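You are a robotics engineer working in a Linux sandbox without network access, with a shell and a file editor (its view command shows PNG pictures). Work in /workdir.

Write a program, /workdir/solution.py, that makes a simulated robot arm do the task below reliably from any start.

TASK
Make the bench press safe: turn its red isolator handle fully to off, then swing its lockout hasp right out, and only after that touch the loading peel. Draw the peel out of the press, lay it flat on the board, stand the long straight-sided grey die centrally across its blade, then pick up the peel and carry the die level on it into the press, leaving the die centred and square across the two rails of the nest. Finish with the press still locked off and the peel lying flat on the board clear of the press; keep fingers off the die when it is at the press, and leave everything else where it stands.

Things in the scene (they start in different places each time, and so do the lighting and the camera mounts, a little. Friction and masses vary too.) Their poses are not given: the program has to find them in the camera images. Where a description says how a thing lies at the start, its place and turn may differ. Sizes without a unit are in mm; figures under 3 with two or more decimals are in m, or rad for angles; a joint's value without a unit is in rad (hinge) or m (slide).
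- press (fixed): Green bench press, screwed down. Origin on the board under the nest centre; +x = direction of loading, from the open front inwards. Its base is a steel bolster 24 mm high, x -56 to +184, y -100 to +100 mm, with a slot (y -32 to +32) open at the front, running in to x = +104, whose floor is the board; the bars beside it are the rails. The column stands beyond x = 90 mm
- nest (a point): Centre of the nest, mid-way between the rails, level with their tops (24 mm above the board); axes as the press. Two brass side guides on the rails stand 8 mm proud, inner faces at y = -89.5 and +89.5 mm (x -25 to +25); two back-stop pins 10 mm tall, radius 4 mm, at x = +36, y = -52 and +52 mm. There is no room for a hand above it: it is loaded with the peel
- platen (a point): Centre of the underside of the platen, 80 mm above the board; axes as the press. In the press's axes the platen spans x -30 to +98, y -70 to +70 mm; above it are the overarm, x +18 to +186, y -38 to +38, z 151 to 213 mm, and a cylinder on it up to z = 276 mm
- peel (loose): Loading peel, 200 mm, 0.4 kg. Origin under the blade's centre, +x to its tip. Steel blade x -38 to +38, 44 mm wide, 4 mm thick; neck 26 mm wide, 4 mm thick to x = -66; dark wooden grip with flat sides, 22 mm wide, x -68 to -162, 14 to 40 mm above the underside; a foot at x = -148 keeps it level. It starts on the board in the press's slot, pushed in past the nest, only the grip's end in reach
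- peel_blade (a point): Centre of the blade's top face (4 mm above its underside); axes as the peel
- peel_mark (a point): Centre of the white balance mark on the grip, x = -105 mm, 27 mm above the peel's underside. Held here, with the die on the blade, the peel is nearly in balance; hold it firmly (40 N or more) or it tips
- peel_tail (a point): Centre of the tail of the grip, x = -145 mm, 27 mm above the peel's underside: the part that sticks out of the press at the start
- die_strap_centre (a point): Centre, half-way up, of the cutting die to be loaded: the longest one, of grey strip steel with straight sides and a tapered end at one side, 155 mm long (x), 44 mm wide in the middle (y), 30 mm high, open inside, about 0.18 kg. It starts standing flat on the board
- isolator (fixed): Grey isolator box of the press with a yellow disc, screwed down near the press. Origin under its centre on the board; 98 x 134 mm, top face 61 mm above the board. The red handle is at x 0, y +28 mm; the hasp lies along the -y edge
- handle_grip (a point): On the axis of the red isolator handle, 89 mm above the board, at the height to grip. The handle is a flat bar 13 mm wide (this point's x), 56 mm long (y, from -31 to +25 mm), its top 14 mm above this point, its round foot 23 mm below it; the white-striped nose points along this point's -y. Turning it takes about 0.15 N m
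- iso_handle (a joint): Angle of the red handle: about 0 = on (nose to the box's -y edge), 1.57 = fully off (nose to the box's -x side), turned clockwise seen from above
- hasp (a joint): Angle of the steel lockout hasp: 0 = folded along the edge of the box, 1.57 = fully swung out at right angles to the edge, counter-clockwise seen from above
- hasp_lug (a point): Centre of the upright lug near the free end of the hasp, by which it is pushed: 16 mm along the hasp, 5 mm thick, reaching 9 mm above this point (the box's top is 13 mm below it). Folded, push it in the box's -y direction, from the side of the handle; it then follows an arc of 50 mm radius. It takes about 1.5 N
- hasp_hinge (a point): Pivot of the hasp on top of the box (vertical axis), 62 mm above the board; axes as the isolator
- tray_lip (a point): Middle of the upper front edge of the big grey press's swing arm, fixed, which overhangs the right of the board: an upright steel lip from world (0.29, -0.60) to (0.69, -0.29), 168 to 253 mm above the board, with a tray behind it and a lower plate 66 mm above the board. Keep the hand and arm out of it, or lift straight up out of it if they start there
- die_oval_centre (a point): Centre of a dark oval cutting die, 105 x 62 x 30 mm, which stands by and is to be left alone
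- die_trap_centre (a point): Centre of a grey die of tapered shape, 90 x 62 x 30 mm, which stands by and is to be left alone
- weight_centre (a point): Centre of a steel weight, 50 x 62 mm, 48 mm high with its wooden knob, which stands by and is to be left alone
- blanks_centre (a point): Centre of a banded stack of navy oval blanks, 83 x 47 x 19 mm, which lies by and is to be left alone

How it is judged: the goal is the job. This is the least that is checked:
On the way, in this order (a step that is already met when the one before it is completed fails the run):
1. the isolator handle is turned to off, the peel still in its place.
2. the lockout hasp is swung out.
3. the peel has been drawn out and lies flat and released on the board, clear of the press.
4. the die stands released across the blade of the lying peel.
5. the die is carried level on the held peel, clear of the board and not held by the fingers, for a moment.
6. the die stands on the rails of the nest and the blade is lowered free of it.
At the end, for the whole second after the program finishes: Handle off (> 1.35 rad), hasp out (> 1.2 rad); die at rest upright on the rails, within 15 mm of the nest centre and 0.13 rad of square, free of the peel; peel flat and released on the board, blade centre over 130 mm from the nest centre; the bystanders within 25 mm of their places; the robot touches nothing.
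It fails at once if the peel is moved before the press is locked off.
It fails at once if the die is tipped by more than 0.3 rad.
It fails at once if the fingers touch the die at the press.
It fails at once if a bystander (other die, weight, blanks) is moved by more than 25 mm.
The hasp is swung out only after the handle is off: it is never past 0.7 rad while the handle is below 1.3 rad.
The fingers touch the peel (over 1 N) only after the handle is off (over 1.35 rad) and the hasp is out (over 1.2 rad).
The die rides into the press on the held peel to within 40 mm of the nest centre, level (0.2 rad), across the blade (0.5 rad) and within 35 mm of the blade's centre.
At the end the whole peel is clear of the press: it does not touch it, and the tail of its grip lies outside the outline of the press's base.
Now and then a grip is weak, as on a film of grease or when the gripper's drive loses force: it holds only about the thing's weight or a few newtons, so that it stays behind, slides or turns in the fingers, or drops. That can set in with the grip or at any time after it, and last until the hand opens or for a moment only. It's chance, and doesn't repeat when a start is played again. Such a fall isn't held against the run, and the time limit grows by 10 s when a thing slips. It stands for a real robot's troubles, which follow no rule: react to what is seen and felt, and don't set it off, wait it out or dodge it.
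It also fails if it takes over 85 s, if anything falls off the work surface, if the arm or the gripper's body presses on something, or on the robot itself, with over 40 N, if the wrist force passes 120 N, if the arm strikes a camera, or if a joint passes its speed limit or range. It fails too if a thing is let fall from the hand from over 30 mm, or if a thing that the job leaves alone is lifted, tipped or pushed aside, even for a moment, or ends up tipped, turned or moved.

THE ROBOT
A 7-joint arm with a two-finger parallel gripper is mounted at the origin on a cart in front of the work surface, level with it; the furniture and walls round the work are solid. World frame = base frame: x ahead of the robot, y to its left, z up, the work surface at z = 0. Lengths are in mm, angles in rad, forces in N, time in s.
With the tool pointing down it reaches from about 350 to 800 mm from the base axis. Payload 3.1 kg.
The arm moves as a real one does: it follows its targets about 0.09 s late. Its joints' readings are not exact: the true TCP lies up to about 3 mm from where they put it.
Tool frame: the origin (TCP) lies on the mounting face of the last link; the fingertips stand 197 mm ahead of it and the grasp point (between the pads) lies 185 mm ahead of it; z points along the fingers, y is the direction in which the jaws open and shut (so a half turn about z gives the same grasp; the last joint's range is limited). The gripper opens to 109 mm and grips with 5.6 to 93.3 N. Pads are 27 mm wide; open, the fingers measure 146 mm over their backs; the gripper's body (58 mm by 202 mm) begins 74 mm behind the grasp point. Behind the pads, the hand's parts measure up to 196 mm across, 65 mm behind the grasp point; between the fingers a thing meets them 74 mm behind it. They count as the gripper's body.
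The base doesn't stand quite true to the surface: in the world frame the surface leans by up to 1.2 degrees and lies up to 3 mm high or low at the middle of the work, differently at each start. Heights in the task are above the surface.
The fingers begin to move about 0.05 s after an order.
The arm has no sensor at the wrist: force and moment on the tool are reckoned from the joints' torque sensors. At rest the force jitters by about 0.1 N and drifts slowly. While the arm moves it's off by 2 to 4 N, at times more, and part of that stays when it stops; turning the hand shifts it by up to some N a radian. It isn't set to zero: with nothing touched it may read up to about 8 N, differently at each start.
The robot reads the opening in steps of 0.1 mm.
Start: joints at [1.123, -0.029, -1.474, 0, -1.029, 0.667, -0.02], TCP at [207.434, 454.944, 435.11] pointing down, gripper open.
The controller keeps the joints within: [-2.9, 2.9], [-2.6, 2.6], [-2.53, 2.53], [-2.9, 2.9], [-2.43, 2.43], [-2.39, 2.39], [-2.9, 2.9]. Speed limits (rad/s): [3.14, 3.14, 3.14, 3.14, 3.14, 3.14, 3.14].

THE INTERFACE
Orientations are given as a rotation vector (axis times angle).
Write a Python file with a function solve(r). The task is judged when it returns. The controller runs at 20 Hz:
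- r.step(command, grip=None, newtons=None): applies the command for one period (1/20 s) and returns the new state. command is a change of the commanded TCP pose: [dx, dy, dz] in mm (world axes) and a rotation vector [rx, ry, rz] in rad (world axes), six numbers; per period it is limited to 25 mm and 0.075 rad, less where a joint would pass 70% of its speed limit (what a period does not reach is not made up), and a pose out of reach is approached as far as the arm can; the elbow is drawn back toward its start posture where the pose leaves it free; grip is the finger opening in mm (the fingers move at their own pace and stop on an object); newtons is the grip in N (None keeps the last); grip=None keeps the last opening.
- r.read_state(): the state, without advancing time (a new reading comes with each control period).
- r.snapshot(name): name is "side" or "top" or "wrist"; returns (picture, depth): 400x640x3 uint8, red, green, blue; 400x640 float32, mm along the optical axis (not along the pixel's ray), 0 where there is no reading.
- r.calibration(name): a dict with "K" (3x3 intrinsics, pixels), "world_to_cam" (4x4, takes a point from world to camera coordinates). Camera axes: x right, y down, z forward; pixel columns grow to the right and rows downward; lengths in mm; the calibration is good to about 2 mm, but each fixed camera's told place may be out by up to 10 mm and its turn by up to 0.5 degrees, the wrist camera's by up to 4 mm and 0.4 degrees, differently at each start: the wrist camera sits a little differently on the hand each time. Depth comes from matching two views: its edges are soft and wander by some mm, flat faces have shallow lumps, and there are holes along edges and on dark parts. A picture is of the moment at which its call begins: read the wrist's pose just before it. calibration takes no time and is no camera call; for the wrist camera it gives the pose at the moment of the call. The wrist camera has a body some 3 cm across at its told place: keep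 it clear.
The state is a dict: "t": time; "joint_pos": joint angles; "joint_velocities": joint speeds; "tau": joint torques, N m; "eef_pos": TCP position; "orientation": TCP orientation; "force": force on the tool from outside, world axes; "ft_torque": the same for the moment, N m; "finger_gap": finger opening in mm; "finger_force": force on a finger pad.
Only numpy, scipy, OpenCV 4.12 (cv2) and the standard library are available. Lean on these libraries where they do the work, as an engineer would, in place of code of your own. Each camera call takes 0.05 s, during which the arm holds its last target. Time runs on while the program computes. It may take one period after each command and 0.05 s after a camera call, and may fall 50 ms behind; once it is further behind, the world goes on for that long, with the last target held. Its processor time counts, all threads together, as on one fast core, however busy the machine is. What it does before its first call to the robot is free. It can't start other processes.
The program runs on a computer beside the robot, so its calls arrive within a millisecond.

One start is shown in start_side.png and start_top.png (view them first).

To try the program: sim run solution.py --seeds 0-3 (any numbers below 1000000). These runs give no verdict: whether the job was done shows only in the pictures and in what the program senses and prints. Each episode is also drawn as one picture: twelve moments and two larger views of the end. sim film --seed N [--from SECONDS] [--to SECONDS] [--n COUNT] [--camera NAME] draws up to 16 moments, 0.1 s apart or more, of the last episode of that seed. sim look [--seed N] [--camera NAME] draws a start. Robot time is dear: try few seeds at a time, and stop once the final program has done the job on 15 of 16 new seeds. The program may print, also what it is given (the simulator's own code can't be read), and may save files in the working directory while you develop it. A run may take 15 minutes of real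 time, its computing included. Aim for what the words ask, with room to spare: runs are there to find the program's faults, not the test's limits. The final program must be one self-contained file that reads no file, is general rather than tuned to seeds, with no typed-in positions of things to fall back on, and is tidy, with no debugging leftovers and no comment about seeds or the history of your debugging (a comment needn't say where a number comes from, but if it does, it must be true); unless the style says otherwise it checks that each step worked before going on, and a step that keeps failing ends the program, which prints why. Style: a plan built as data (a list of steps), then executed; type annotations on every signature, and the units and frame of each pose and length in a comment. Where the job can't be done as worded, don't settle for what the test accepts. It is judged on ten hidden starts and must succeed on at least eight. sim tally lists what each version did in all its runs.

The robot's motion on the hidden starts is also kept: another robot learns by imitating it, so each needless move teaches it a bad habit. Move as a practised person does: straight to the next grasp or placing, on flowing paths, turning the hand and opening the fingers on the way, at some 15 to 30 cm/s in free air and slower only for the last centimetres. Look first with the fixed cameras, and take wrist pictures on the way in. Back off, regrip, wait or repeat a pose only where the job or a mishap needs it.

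```bash
cd /workdir; ls -la; sim --help; nproc; python3 -V
```

View /workdir/start_side.png

View /workdir/start_top.png

```text
total 700
drwxr-xr-x  3 agent agent   4096 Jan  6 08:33 .
drwxr-xr-x 23 root  root    4096 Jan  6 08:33 ..
drwxr-xr-x  2 agent agent   4096 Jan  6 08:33 pics
-rw-r--r--  1 agent agent 394723 Jan  1  1970 start_side.png
-rw-r--r--  1 agent agent 305876 Jan  1  1970 start_top.png
usage: sim [-h] {run,look,film,tally} ...

positional arguments:
  {run,look,film,tally}

options:
  -h, --help            show this help message and exit
4
Python 3.13.15
```

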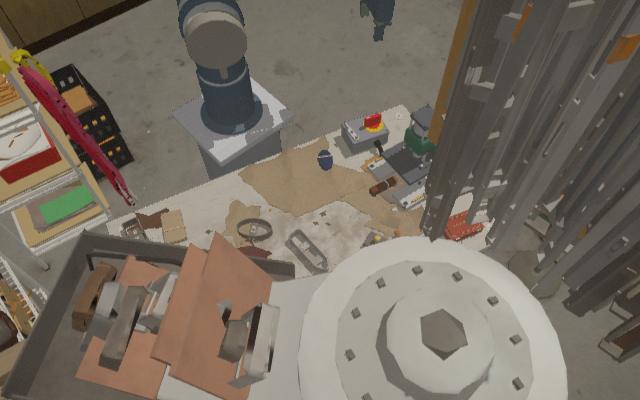

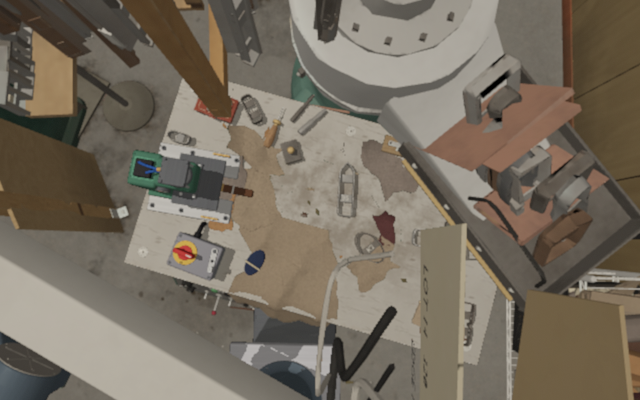

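```bash
cd /workdir; for c in run look film tally; do sim $c --help; done; ls pics; sim tally; python3 -c "import numpy,scipy,cv2;print(numpy.__version__,scipy.__version__,cv2.__version__)"; pip list 2>/dev/null
```

```text
usage: sim run [-h] [--seeds SEEDS] [--film] program

positional arguments:
  program

options:
  -h, --help     show this help message and exit
  --seeds SEEDS
  --film
usage: sim look [-h] [--seed SEED] [--camera CAMERA]

options:
  -h, --help       show this help message and exit
  --seed SEED
  --camera CAMERA
usage: sim film [-h] [--seed SEED] [--from START] [--to STOP] [--n N]
                [--camera CAMERA]

options:
  -h, --help       show this help message and exit
  --seed SEED
  --from START
  --to STOP
  --n N
  --camera CAMERA
usage: sim tally [-h] [program]

positional arguments:
  program

options:
  -h, --help  show this help message and exit
no runs yet
2.3.5 1.16.1 4.12.0
```

```bash
cd /workdir; mkdir -p data; cat > cap.py <<'E'
import numpy as np, pickle, time, os
def solve(r):
    d={}
    d['state']=r.read_state()
    for n in ('top','side','wrist'):
        c=r.calibration(n); p,z=r.snapshot(n)
        d[n]=(p,z,c)
    print(d['state'])
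    for n in ('top','side','wrist'): print(n,d[n][2])
    k=len([f for f in os.listdir('data') if f.startswith('s')])
    pickle.dump(d,open(f'data/s{time.time_ns()}.pkl','wb'))
E
time sim run cap.py --seeds 0-5; ls data pics
```

```text
seed 0: ran (1.45 s)
  peaks (forces smoothed over 0.04 s; joint_speed as a share of its limit): {'wrist_N': 0.07, 'joint_speed': 0.0}
  printed:
    {'t': 0.0, 'joint_pos': array([ 1.12301180e+00, -2.16668066e-02, -1.47456563e+00,  1.43811244e-03,
           -1.03185027e+00,  6.67241489e-01, -1.99910028e-02]), 'joint_velocities': array([-3.08475996e-03, -1.32906224e-03, -2.24820433e-03, -4.90292013e-05,
            1.46741379e-03,  4.57887265e-03,  4.61569423e-04]), 'tau': array([  0.25432334, -51.61478117,  53.74571855,  -2.44469551,
             2.47957812,   1.19383291,   0.20352692]), 'eef_pos': array([206.94896155, 454.90737664, 431.04378563]), 'orientation': array([ 1.69430721, -2.63412821,  0.00662831]), 'force': array([ 2.53026457,  2.66308769, -4.32032688]), 'ft_torque': array([ 0.59314796, -0.27876473,  0.17438749]), 'finger_force': 0.0, 'finger_gap': 109.38300000000001}
    top {'K': array([[503.26283837,   0.        , 312.98812553],
           [  0.        , 503.26283837, 196.00810494],
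           [  0.        ,   0.        ,   1.        ]]), 'world_to_cam': array([[-1.66097170e-04, -9.99952025e-01, -9.79389141e-03,
            -4.93103474e+01],
           [-9.97314775e-01,  8.82888666e-04, -7.32288237e-02,
             5.83988556e+02],
           [ 7.32339575e-02,  9.75542951e-03, -9.97267075e-01,
             1.44010942e+03],
           [ 0.00000000e+00,  0.00000000e+00,  0.00000000e+00,
             1.00000000e+00]])}
    side {'K': array([[487.222697  ,   0.        , 325.5588328 ],
           [  0.        , 487.222697  , 196.21988721],
           [  0.        ,   0.        ,   1.        ]]), 'world_to_cam': array([[ 6.83037719e-01,  7.30372011e-01, -4.02484769e-03,
            -3.15285458e+02],
           [ 6.07118133e-01, -5.70817974e-01, -5.52787856e-01,
            -2.83707893e+02],
           [-4.06038233e-01,  3.75131398e-01, -8.33312299e-01,
             1.69695216e+03],
           [ 0.00000000e+00,  0.00000000e+00,  0.00000000e+00,
             1.00000000e+00]])}
    wrist {'K': array([[282.04849498,   0.        , 319.9630916 ],
           [  0.        , 282.04849498, 200.93158767],
           [  0.        ,   0.        ,   1.        ]]), 'world_to_cam': array([[ 9.09708968e-01, -4.15243581e-01, -1.53691995e-03,
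             1.57473258e+01],
           [-3.98806962e-01, -8.74719040e-01,  2.75353606e-01,
             4.42378489e+02],
           [-1.15683190e-01, -2.49878710e-01, -9.61341786e-01,
             5.52943316e+02],
           [ 0.00000000e+00,  0.00000000e+00,  0.00000000e+00,
             1.00000000e+00]])}
seed 1: ran (1.45 s)
  peaks (forces smoothed over 0.04 s; joint_speed as a share of its limit): {'wrist_N': 0.61, 'joint_speed': 0.0}
  printed:
    {'t': 0.0, 'joint_pos': array([ 1.12314169e+00, -2.20397586e-02, -1.48634395e+00,  1.47056894e-03,
           -1.03162725e+00,  6.67190270e-01, -2.00017322e-02]), 'joint_velocities': array([-0.00205466, -0.00581842,  0.01050535,  0.00194869,  0.00430852,
            0.00039855,  0.00121393]), 'tau': array([ -0.30757895, -48.6946737 ,  50.94483695,  -2.30355537,
             4.9397133 ,  -0.72764552,   0.23579355]), 'eef_pos': array([205.71020855, 452.49909239, 425.30134306]), 'orientation': array([ 1.68933054, -2.62599829,  0.01567196]), 'force': array([-0.21124942, -4.10742674, -1.15637785]), 'ft_torque': array([-0.02155915, -0.06623989,  0.21503344]), 'finger_force': 0.0, 'finger_gap': 109.38300000000001}
    top {'K': array([[503.26283837,   0.        , 312.98812553],
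           [  0.        , 503.26283837, 196.00810494],
           [  0.        ,   0.        ,   1.        ]]), 'world_to_cam': array([[-1.90891056e-02, -9.99807961e-01,  4.43242025e-03,
            -5.20283187e+01],
           [-9.99278813e-01,  1.89330819e-02, -3.29149198e-02,
             5.44623221e+02],
           [ 3.28246795e-02, -5.05754003e-03, -9.99448329e-01,
             1.45177256e+03],
           [ 0.00000000e+00,  0.00000000e+00,  0.00000000e+00,
             1.00000000e+00]])}
    side {'K': array([[487.222697  ,   0.        , 325.5588328 ],
           [  0.        , 487.222697  , 196.21988721],
           [  0.        ,   0.        ,   1.        ]]), 'world_to_cam': array([[ 6.59091163e-01,  7.51781826e-01, -2.05651682e-02,
            -2.96557233e+02],
           [ 6.24570253e-01, -5.62387313e-01, -5.41878685e-01,
            -3.14368538e+02],
           [-4.18940137e-01,  3.44303060e-01, -8.40205073e-01,
             1.72640649e+03],
           [ 0.00000000e+00,  0.00000000e+00,  0.00000000e+00,
             1.00000000e+00]])}
    wrist {'K': array([[282.04849498,   0.        , 319.9630916 ],
           [  0.        , 282.04849498, 200.93158767],
           [  0.        ,   0.        ,   1.        ]]), 'world_to_cam': array([[ 9.09753006e-01, -4.15145774e-01, -1.85842411e-03,
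             1.59625363e+01],
           [-3.97215087e-01, -8.71743690e-01,  2.86850333e-01,
             4.34764153e+02],
           [-1.20704773e-01, -2.60224759e-01, -9.57973607e-01,
             5.50611112e+02],
           [ 0.00000000e+00,  0.00000000e+00,  0.00000000e+00,
             1.00000000e+00]])}
seed 2: ran (1.45 s)
  peaks (forces smoothed over 0.04 s; joint_speed as a share of its limit): {'wrist_N': 0.63, 'joint_speed': 0.0}
  printed:
    {'t': 0.0, 'joint_pos': array([ 1.12300146e+00, -2.18377480e-02, -1.48631580e+00,  1.37225996e-03,
           -1.03159565e+00,  6.67067358e-01, -1.99983843e-02]), 'joint_velocities': array([ 0.00258842, -0.00452808,  0.00890981, -0.00310871,  0.00358145,
           -0.00165547,  0.00031451]), 'tau': array([-6.77465647e-02, -5.17449569e+01,  5.14999318e+01, -2.38455512e+00,
            3.97002226e+00, -3.93317338e-02,  1.53265319e-02]), 'eef_pos': array([205.82046931, 452.5020981 , 425.2177369 ]), 'orientation': array([ 1.68914461, -2.62615743,  0.01581572]), 'force': array([-0.20885085, -0.27549454, -4.12504162]), 'ft_torque': array([-0.1496312 , -0.27554703,  0.02393123]), 'finger_force': 0.0, 'finger_gap': 109.38300000000001}
    top {'K': array([[503.26283837,   0.        , 312.98812553],
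           [  0.        , 503.26283837, 196.00810494],
           [  0.        ,   0.        ,   1.        ]]), 'world_to_cam': array([[-2.99810053e-02, -9.99350530e-01, -1.99914601e-02,
            -4.31469575e+01],
           [-9.96625168e-01,  3.14163259e-02, -7.58372535e-02,
             5.70724380e+02],
           [ 7.64160577e-02,  1.76503152e-02, -9.96919782e-01,
             1.46229991e+03],
           [ 0.00000000e+00,  0.00000000e+00,  0.00000000e+00,
             1.00000000e+00]])}
    side {'K': array([[487.222697  ,   0.        , 325.5588328 ],
           [  0.        , 487.222697  , 196.21988721],
           [  0.        ,   0.        ,   1.        ]]), 'world_to_cam': array([[ 6.97514124e-01,  7.16511546e-01,  9.23321360e-03,
            -3.67556240e+02],
           [ 6.00175791e-01, -5.77126180e-01, -5.53818013e-01,
            -2.81519188e+02],
           [-3.91488272e-01,  3.91837438e-01, -8.32586545e-01,
             1.71203068e+03],
           [ 0.00000000e+00,  0.00000000e+00,  0.00000000e+00,
             1.00000000e+00]])}
    wrist {'K': array([[282.04849498,   0.        , 319.9630916 ],
           [  0.        , 282.04849498, 200.93158767],
           [  0.        ,   0.        ,   1.        ]]), 'world_to_cam': array([[ 9.09684913e-01, -4.15295422e-01, -1.75263422e-03,
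             1.58935203e+01],
           [-3.97383771e-01, -8.71660937e-01,  2.86868173e-01,
             4.34829892e+02],
           [-1.20662742e-01, -2.60263181e-01, -9.57968465e-01,
             5.50546342e+02],
           [ 0.00000000e+00,  0.00000000e+00,  0.00000000e+00,
             1.00000000e+00]])}
seed 3: ran (1.45 s)
  peaks (forces smoothed over 0.04 s; joint_speed as a share of its limit): {'wrist_N': 0.03, 'joint_speed': 0.0}
  printed:
    {'t': 0.0, 'joint_pos': array([ 1.12283627e+00, -2.16270870e-02, -1.47457548e+00,  1.27220930e-03,
           -1.03181587e+00,  6.67232547e-01, -1.99971561e-02]), 'joint_velocities': array([ 4.90199912e-04,  1.68811958e-03, -2.60073019e-04, -1.60676104e-03,
            5.48255826e-04, -1.43386154e-03,  4.15224308e-05]), 'tau': array([  1.44558546, -49.10168665,  51.47284822,  -2.05938047,
             3.0717488 ,   0.25851789,   0.06224963]), 'eef_pos': array([207.07696212, 454.86057924, 431.02278585]), 'orientation': array([ 1.69410053, -2.63435636,  0.00685184]), 'force': array([1.73390078, 1.03329753, 2.19380107]), 'ft_torque': array([-0.01048294, -0.05839344,  0.02787885]), 'finger_force': 0.0, 'finger_gap': 109.38300000000001}
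    top {'K': array([[503.26283837,   0.        , 312.98812553],
           [  0.        , 503.26283837, 196.00810494],
           [  0.        ,   0.        ,   1.        ]]), 'world_to_cam': array([[-1.22746926e-02, -9.99900415e-01, -6.96368929e-03,
            -5.89418533e+01],
           [-9.96965792e-01,  1.27734327e-02, -7.67857281e-02,
             5.60268804e+02],
           [ 7.68670315e-02,  6.00003880e-03, -9.97023299e-01,
             1.45272314e+03],
           [ 0.00000000e+00,  0.00000000e+00,  0.00000000e+00,
             1.00000000e+00]])}
    side {'K': array([[487.222697  ,   0.        , 325.5588328 ],
           [  0.        , 487.222697  , 196.21988721],
           [  0.        ,   0.        ,   1.        ]]), 'world_to_cam': array([[ 6.89021198e-01,  7.24208658e-01,  2.77778589e-02,
            -3.53518276e+02],
           [ 6.27488503e-01, -5.76945169e-01, -5.22869439e-01,
            -3.12702242e+02],
           [-3.62640273e-01,  3.77698414e-01, -8.51960058e-01,
             1.68358608e+03],
           [ 0.00000000e+00,  0.00000000e+00,  0.00000000e+00,
             1.00000000e+00]])}
    wrist {'K': array([[282.04849498,   0.        , 319.9630916 ],
           [  0.        , 282.04849498, 200.93158767],
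           [  0.        ,   0.        ,   1.        ]]), 'world_to_cam': array([[ 9.09622766e-01, -4.15432968e-01, -1.36860108e-03,
             1.56364173e+01],
           [-3.99032016e-01, -8.74618707e-01,  2.75346267e-01,
             4.42400465e+02],
           [-1.15584921e-01, -2.49915117e-01, -9.61344142e-01,
             5.52928560e+02],
           [ 0.00000000e+00,  0.00000000e+00,  0.00000000e+00,
             1.00000000e+00]])}
seed 4: ran (1.45 s)
  peaks (forces smoothed over 0.04 s; joint_speed as a share of its limit): {'wrist_N': 0.06, 'joint_speed': 0.0}
  printed:
    {'t': 0.0, 'joint_pos': array([ 1.12309212, -0.02182828, -1.47457101,  0.00148032, -1.0319613 ,
            0.66735176, -0.02000808]), 'joint_velocities': array([-4.05328887e-04, -1.36859608e-03, -1.27770600e-03,  7.88782514e-04,
            1.50470092e-03, -1.05883608e-03,  5.10037897e-05]), 'tau': array([ -3.11051392, -49.74075123,  55.08880822,  -4.69033203,
             5.67322813,  -1.36396288,   0.31661622]), 'eef_pos': array([206.87448183, 454.87316351, 431.11275019]), 'orientation': array([ 1.69440085, -2.63397604,  0.0066263 ]), 'force': array([-5.49503317, -1.40590949, -1.11821581]), 'ft_torque': array([-0.26763087,  0.81809704,  0.33106687]), 'finger_force': 0.0, 'finger_gap': 109.38300000000001}
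    top {'K': array([[503.26283837,   0.        , 312.98812553],
           [  0.        , 503.26283837, 196.00810494],
           [  0.        ,   0.        ,   1.        ]]), 'world_to_cam': array([[-3.54336383e-02, -9.99326863e-01,  9.50150294e-03,
            -5.02880501e+01],
           [-9.97319883e-01,  3.47503066e-02, -6.43853053e-02,
             5.86462580e+02],
           [ 6.40117850e-02, -1.17574434e-02, -9.97879879e-01,
             1.43149926e+03],
           [ 0.00000000e+00,  0.00000000e+00,  0.00000000e+00,
             1.00000000e+00]])}
    side {'K': array([[487.222697  ,   0.        , 325.5588328 ],
           [  0.        , 487.222697  , 196.21988721],
           [  0.        ,   0.        ,   1.        ]]), 'world_to_cam': array([[ 6.52318933e-01,  7.57938773e-01,  2.97105733e-03,
            -3.06662441e+02],
           [ 6.40264053e-01, -5.48936035e-01, -5.37337113e-01,
            -3.13399319e+02],
           [-4.05637711e-01,  3.52417433e-01, -8.43362318e-01,
             1.71851388e+03],
           [ 0.00000000e+00,  0.00000000e+00,  0.00000000e+00,
             1.00000000e+00]])}
    wrist {'K': array([[282.04849498,   0.        , 319.9630916 ],
           [  0.        , 282.04849498, 200.93158767],
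           [  0.        ,   0.        ,   1.        ]]), 'world_to_cam': array([[ 9.09742757e-01, -4.15169393e-01, -1.57868246e-03,
             1.57777885e+01],
           [-3.98719860e-01, -8.74744809e-01,  2.75397881e-01,
             4.42274600e+02],
           [-1.15717715e-01, -2.49911775e-01, -9.61329036e-01,
             5.53011232e+02],
           [ 0.00000000e+00,  0.00000000e+00,  0.00000000e+00,
             1.00000000e+00]])}
seed 5: ran (1.45 s)
  peaks (forces smoothed over 0.04 s; joint_speed as a share of its limit): {'wrist_N': 0.04, 'joint_speed': 0.0}
  printed:
    {'t': 0.0, 'joint_pos': array([ 1.12302991e+00, -2.16178790e-02, -1.47457260e+00,  1.44740659e-03,
           -1.03181257e+00,  6.67216260e-01, -2.00097102e-02]), 'joint_velocities': array([-0.00139534, -0.00278642,  0.00117992,  0.00017464,  0.00190884,
           -0.00388281, -0.00179353]), 'tau': array([  0.77807757, -51.42300093,  54.97855595,  -2.30641679,
             5.44714911,  -1.44806936,  -0.51060393]), 'eef_pos': array([206.94549431, 454.92725057, 431.0187352 ]), 'orientation': array([ 1.69435773, -2.63409713,  0.00661021]), 'force': array([-0.3058107 , -2.79932387, -0.87827673]), 'ft_torque': array([-0.89511185,  0.27025062, -0.54047428]), 'finger_force': 0.0, 'finger_gap': 109.38300000000001}
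    top {'K': array([[503.26283837,   0.        , 312.98812553],
           [  0.        , 503.26283837, 196.00810494],
           [  0.        ,   0.        ,   1.        ]]), 'world_to_cam': array([[-2.25525820e-02, -9.99635394e-01, -1.48478708e-02,
            -5.28185909e+01],
           [-9.96358138e-01,  2.36952543e-02, -8.19084628e-02,
             5.73179689e+02],
           [ 8.22304226e-02,  1.29465496e-02, -9.96529249e-01,
             1.45195653e+03],
           [ 0.00000000e+00,  0.00000000e+00,  0.00000000e+00,
             1.00000000e+00]])}
    side {'K': array([[487.222697  ,   0.        , 325.5588328 ],
           [  0.        , 487.222697  , 196.21988721],
           [  0.        ,   0.        ,   1.        ]]), 'world_to_cam': array([[ 6.87730705e-01,  7.25953400e-01,  4.25896470e-03,
            -3.41502638e+02],
           [ 5.97859558e-01, -5.63033816e-01, -5.70575912e-01,
            -2.67678448e+02],
           [-4.11813582e-01,  3.94948837e-01, -8.21233822e-01,
             1.71973215e+03],
           [ 0.00000000e+00,  0.00000000e+00,  0.00000000e+00,
             1.00000000e+00]])}
    wrist {'K': array([[282.04849498,   0.        , 319.9630916 ],
           [  0.        , 282.04849498, 200.93158767],
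           [  0.        ,   0.        ,   1.        ]]), 'world_to_cam': array([[ 9.09714274e-01, -4.15231887e-01, -1.55532610e-03,
             1.57618759e+01],
           [-3.98792732e-01, -8.74729749e-01,  2.75340195e-01,
             4.42413800e+02],
           [-1.15690519e-01, -2.49860653e-01, -9.61345598e-01,
             5.52918149e+02],
           [ 0.00000000e+00,  0.00000000e+00,  0.00000000e+00,
             1.00000000e+00]])}
6 run
data:
s1799224516792502283.pkl
s1799224516793305292.pkl
s1799224516843722957.pkl
s1799224516882506795.pkl
s1799224526474624175.pkl
s1799224527168451643.pkl

pics:

real	0m22.692s
user	0m0.024s
sys	0m0.012s
```

```bash
cd /workdir; cat > ld.py <<'E'
import pickle,glob,numpy as np,cv2
def cloud(z,c):
    K=c['K'];T=np.linalg.inv(c['world_to_cam'])
    v,u=np.mgrid[:z.shape[0],:z.shape[1]]
    P=np.stack([(u-K[0,2])/K[0,0]*z,(v-K[1,2])/K[1,1]*z,z],-1)
    return P@T[:3,:3].T+T[:3,3]
E
python3 - <<'E'
from ld import *
import os
key={-49.31:0,-52.03:1,-43.15:2,-58.94:3,-50.29:4,-52.82:5}
for f in glob.glob('data/s1*.pkl'):
    d=pickle.load(open(f,'rb'));k=key[round(d['top'][2]['world_to_cam'][0,3],2)];os.rename(f,f'data/start{k}.pkl')
ims=[];ws=[];ss=[]
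for k in range(6):
    d=pickle.load(open(f'data/start{k}.pkl','rb'))
    ims.append(cv2.resize(d['top'][0][60:340,100:480,::-1],None,fx=2,fy=2,interpolation=cv2.INTER_CUBIC));ws.append(d['wrist'][0][...,::-1])
    ss.append(cv2.resize(d['side'][0][80:300,180:520,::-1],None,fx=2,fy=2,interpolation=cv2.INTER_CUBIC))
for n,l in(('t',ims),('w',ws),('s',ss)):
    cv2.imwrite(f'm_{n}.png',np.vstack([np.hstack(l[i:i+2]) for i in(0,2,4)]))
E
```

View /workdir/m_t.png

View /workdir/m_w.png

View /workdir/m_s.png

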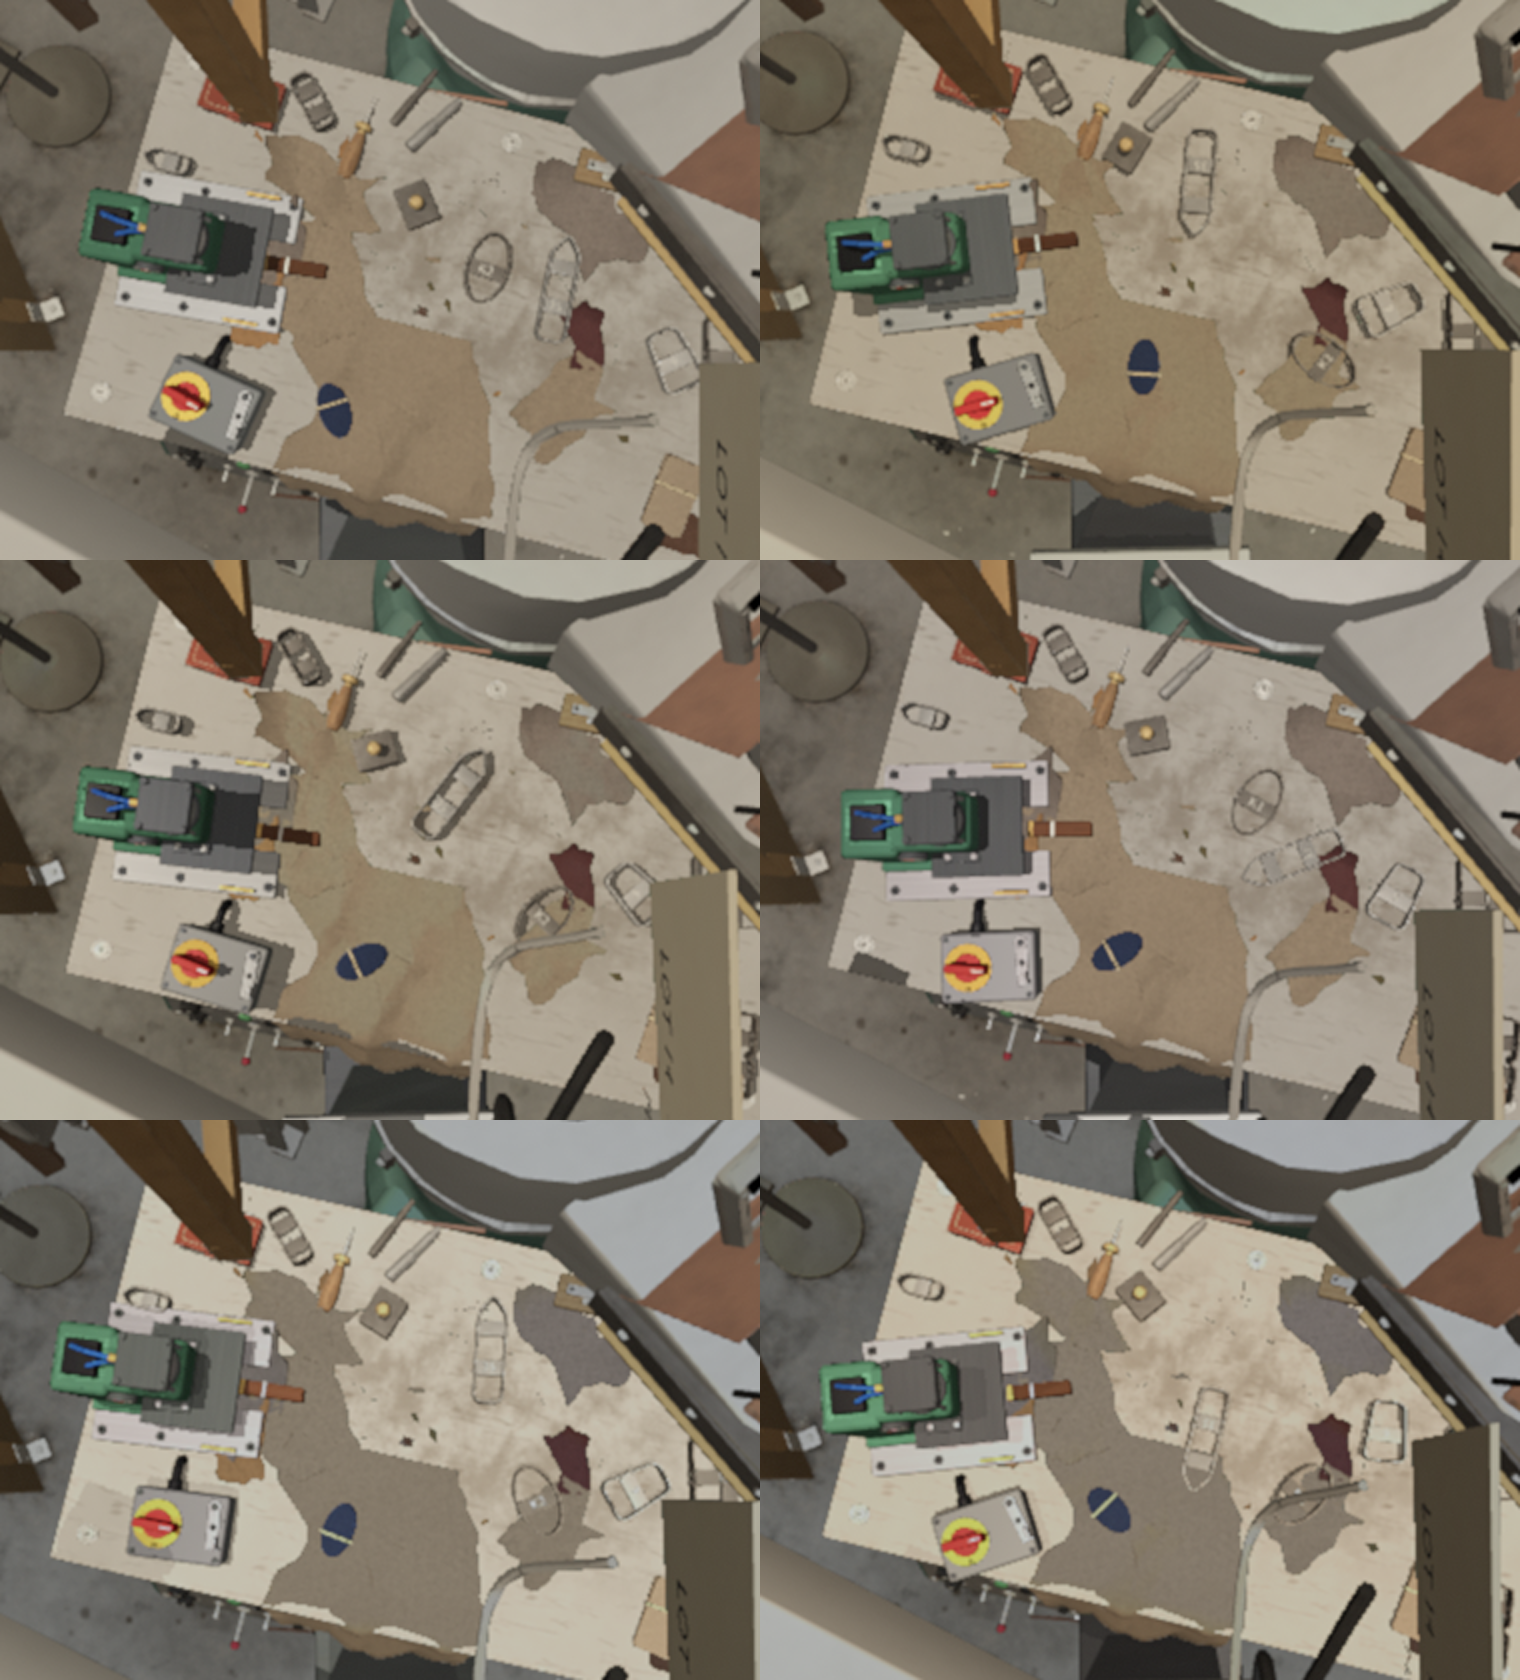

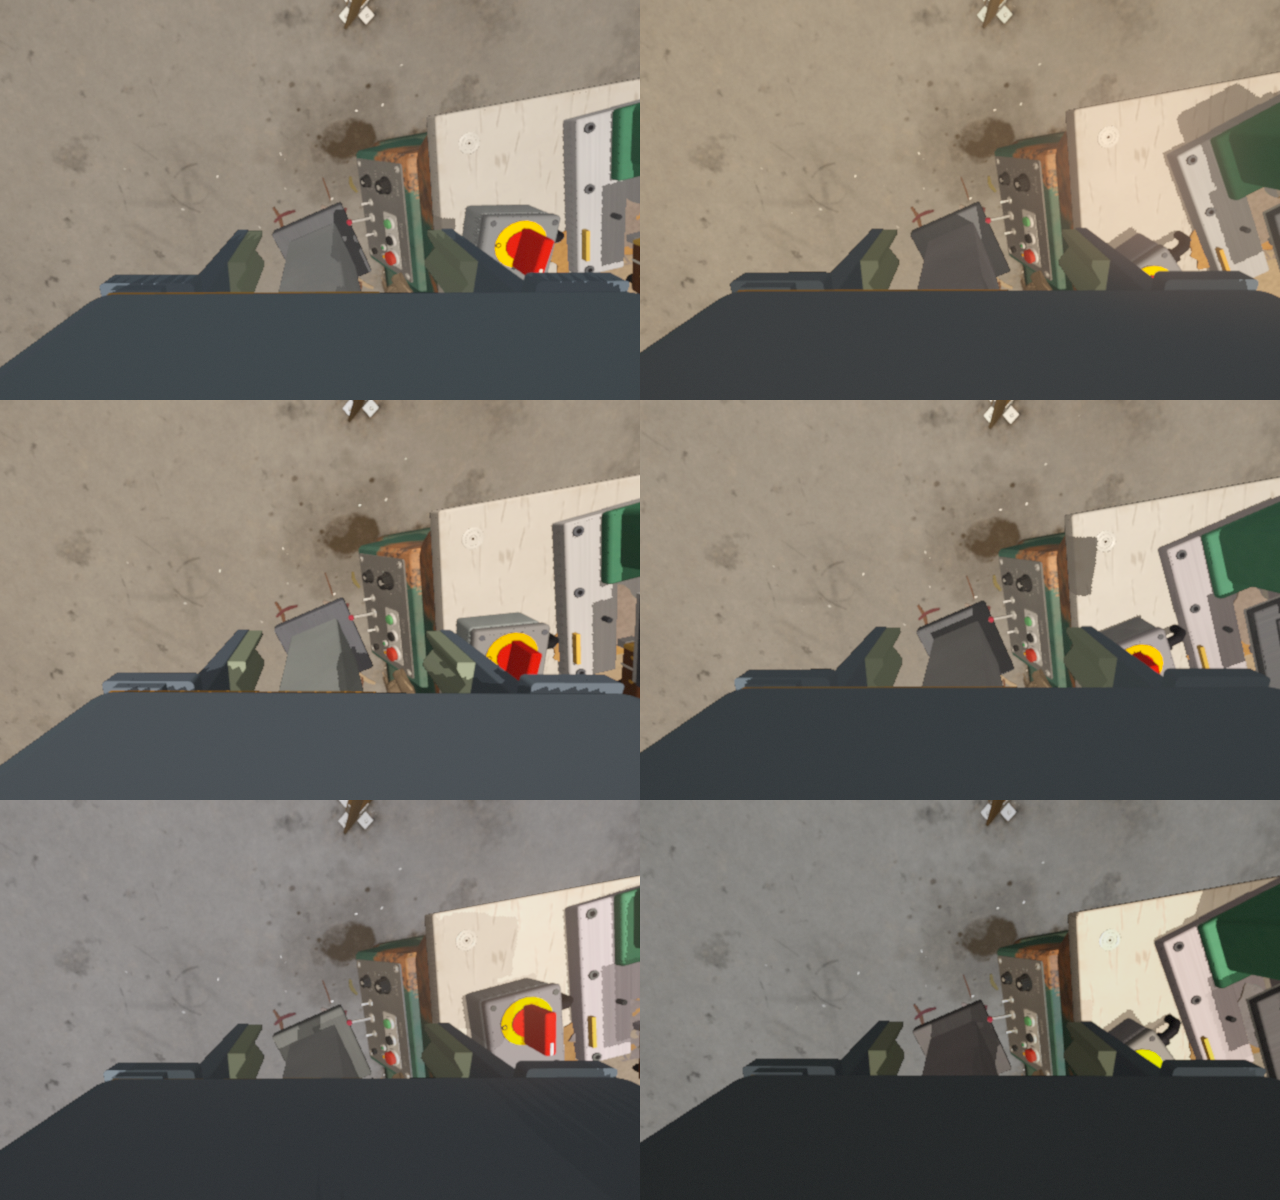

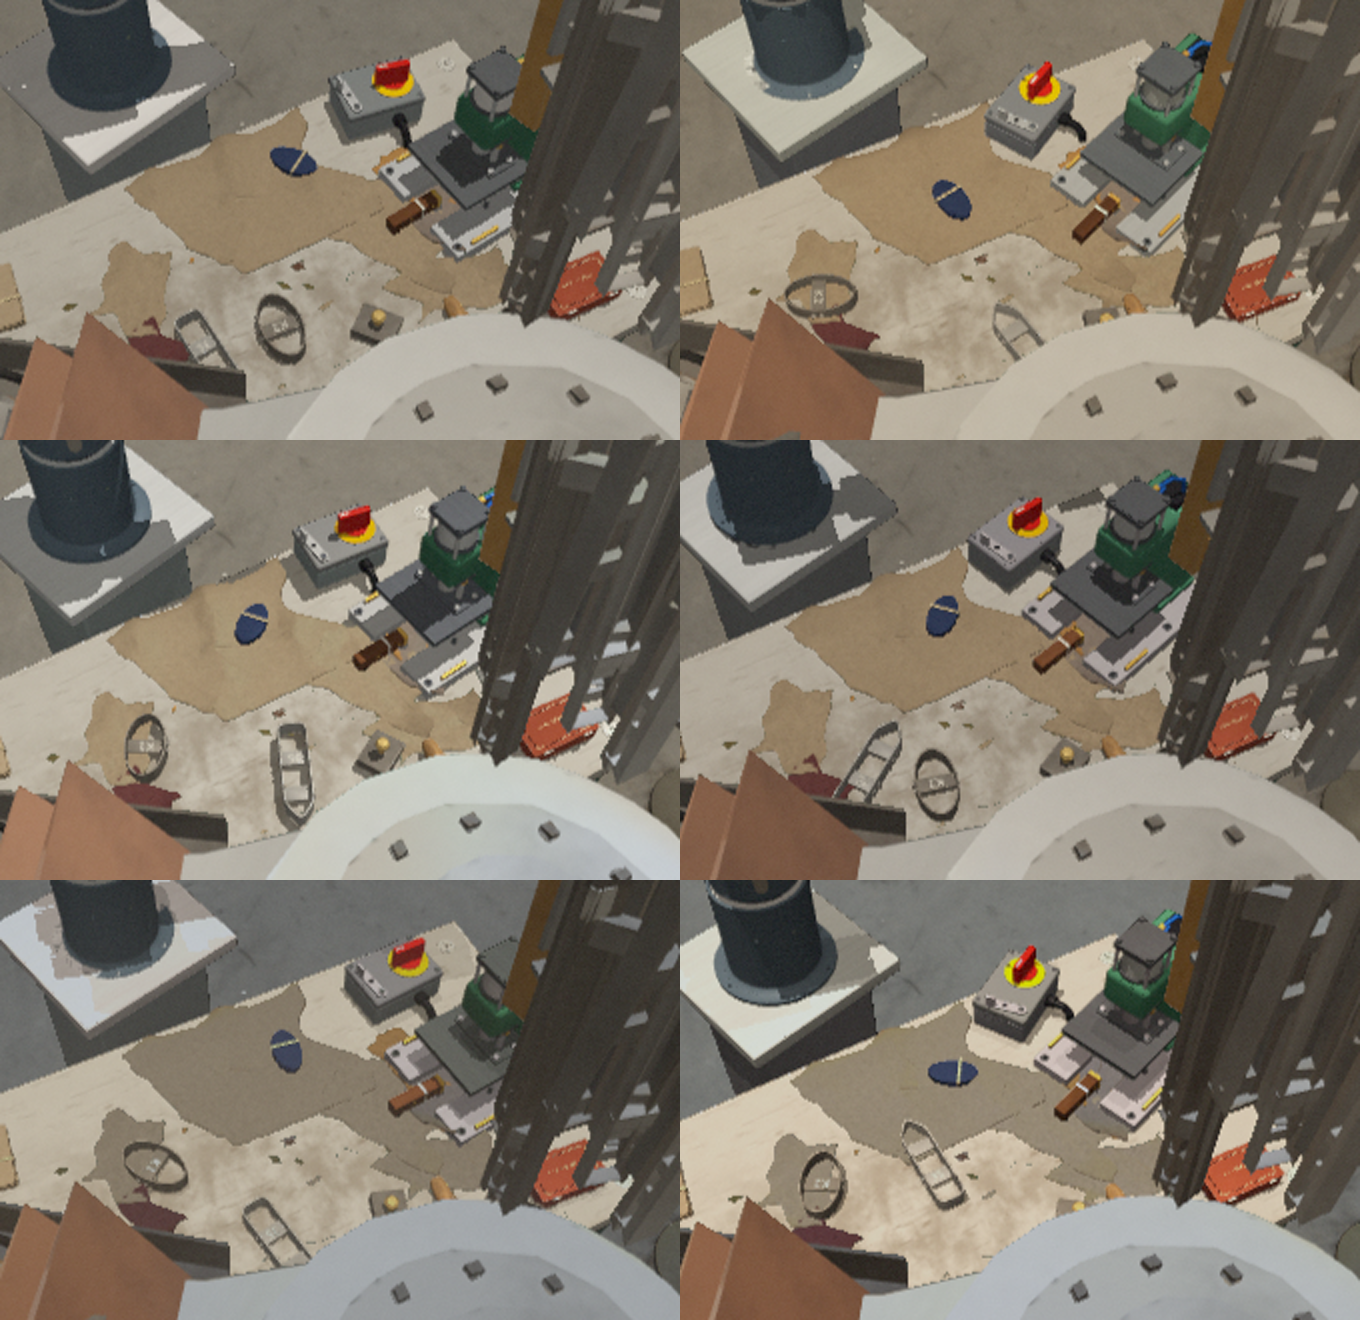

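```bash
cd /workdir; cat >> ld.py <<'E'
def ortho(P,col,valid,x0=150,x1=850,y0=-450,y1=600,res=1.5,rad=1):
    H=int((x1-x0)/res);W=int((y1-y0)/res)
    p=P[valid];c=col[valid];o=np.argsort(p[:,2]);p=p[o];c=c[o]
    i=((x1-p[:,0])/res).astype(int);j=((y1-p[:,1])/res).astype(int)
    hm=np.full((H,W),np.nan);im=np.zeros((H,W,3),np.uint8)
    m=(i>=rad)&(i<H-rad)&(j>=rad)&(j<W-rad)&(p[:,2]<320)
    for a in range(-rad,rad+1):
      for b in range(-rad,rad+1):
        hm[i[m]+a,j[m]+b]=p[m,2];im[i[m]+a,j[m]+b]=c[m]
    hm[i[m],j[m]]=p[m,2];im[i[m],j[m]]=c[m]
    return hm,im
def cm(h,lo,hi):
    o=cv2.applyColorMap(np.clip(np.nan_to_num((h-lo)/(hi-lo))*255,0,255).astype(np.uint8),cv2.COLORMAP_TURBO);o[~np.isfinite(h)]=0;return o
E
python3 - <<'E'
from ld import *
l=[]
for k in range(6):
    d=pickle.load(open(f'data/start{k}.pkl','rb'))
    p,z,c=d['top'];P=cloud(z,c);h=P[...,2].copy();h[z==0]=np.nan
    l.append(cv2.resize(cm(h,-15,65)[60:340,100:480],None,fx=2,fy=2,interpolation=cv2.INTER_NEAREST))
cv2.imwrite('a.png',np.vstack([np.hstack(l[i:i+2]) for i in(0,2,4)]))
l=[]
for k in range(6):
    d=pickle.load(open(f'data/start{k}.pkl','rb'))
    p,z,c=d['side'];P=cloud(z,c);h=P[...,2].copy();h[z==0]=np.nan
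    l.append(cv2.resize(cm(h,-15,65)[80:300,180:520],None,fx=2,fy=2,interpolation=cv2.INTER_NEAREST))
cv2.imwrite('b.png',np.vstack([np.hstack(l[i:i+2]) for i in(0,2,4)]))
from scipy.spatial.transform import Rotation as R
d=pickle.load(open(f'data/start0.pkl','rb'))
s=d['state'];T=np.eye(4);T[:3,:3]=R.from_rotvec(s['orientation']).as_matrix();T[:3,3]=s['eef_pos']
np.set_printoptions(precision=3,suppress=True)
print(T);print(np.linalg.inv(T)@np.linalg.inv(d['wrist'][2]['world_to_cam']))
for n in('top','side'):print(np.linalg.inv(d[n][2]['world_to_cam']))
E
```

View /workdir/a.png

View /workdir/b.png

```text
[[ -0.415  -0.91   -0.006 206.949]
 [ -0.91    0.415  -0.009 454.907]
 [  0.01    0.002  -1.    431.044]
 [  0.      0.      0.      1.   ]]
[[  0.001   0.964   0.265 -77.989]
 [ -1.      0.001   0.     14.403]
 [ -0.     -0.265   0.964  20.479]
 [  0.      0.      0.      1.   ]]
[[  -0.      -0.997    0.073  476.947]
 [  -1.       0.001    0.01   -63.872]
 [  -0.01    -0.073   -0.997 1478.456]
 [   0.       0.       0.       1.   ]]
[[   0.683    0.607   -0.406 1076.624]
 [   0.73    -0.571    0.375 -568.25 ]
 [  -0.004   -0.553   -0.833 1255.992]
 [   0.       0.       0.       1.   ]]
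```

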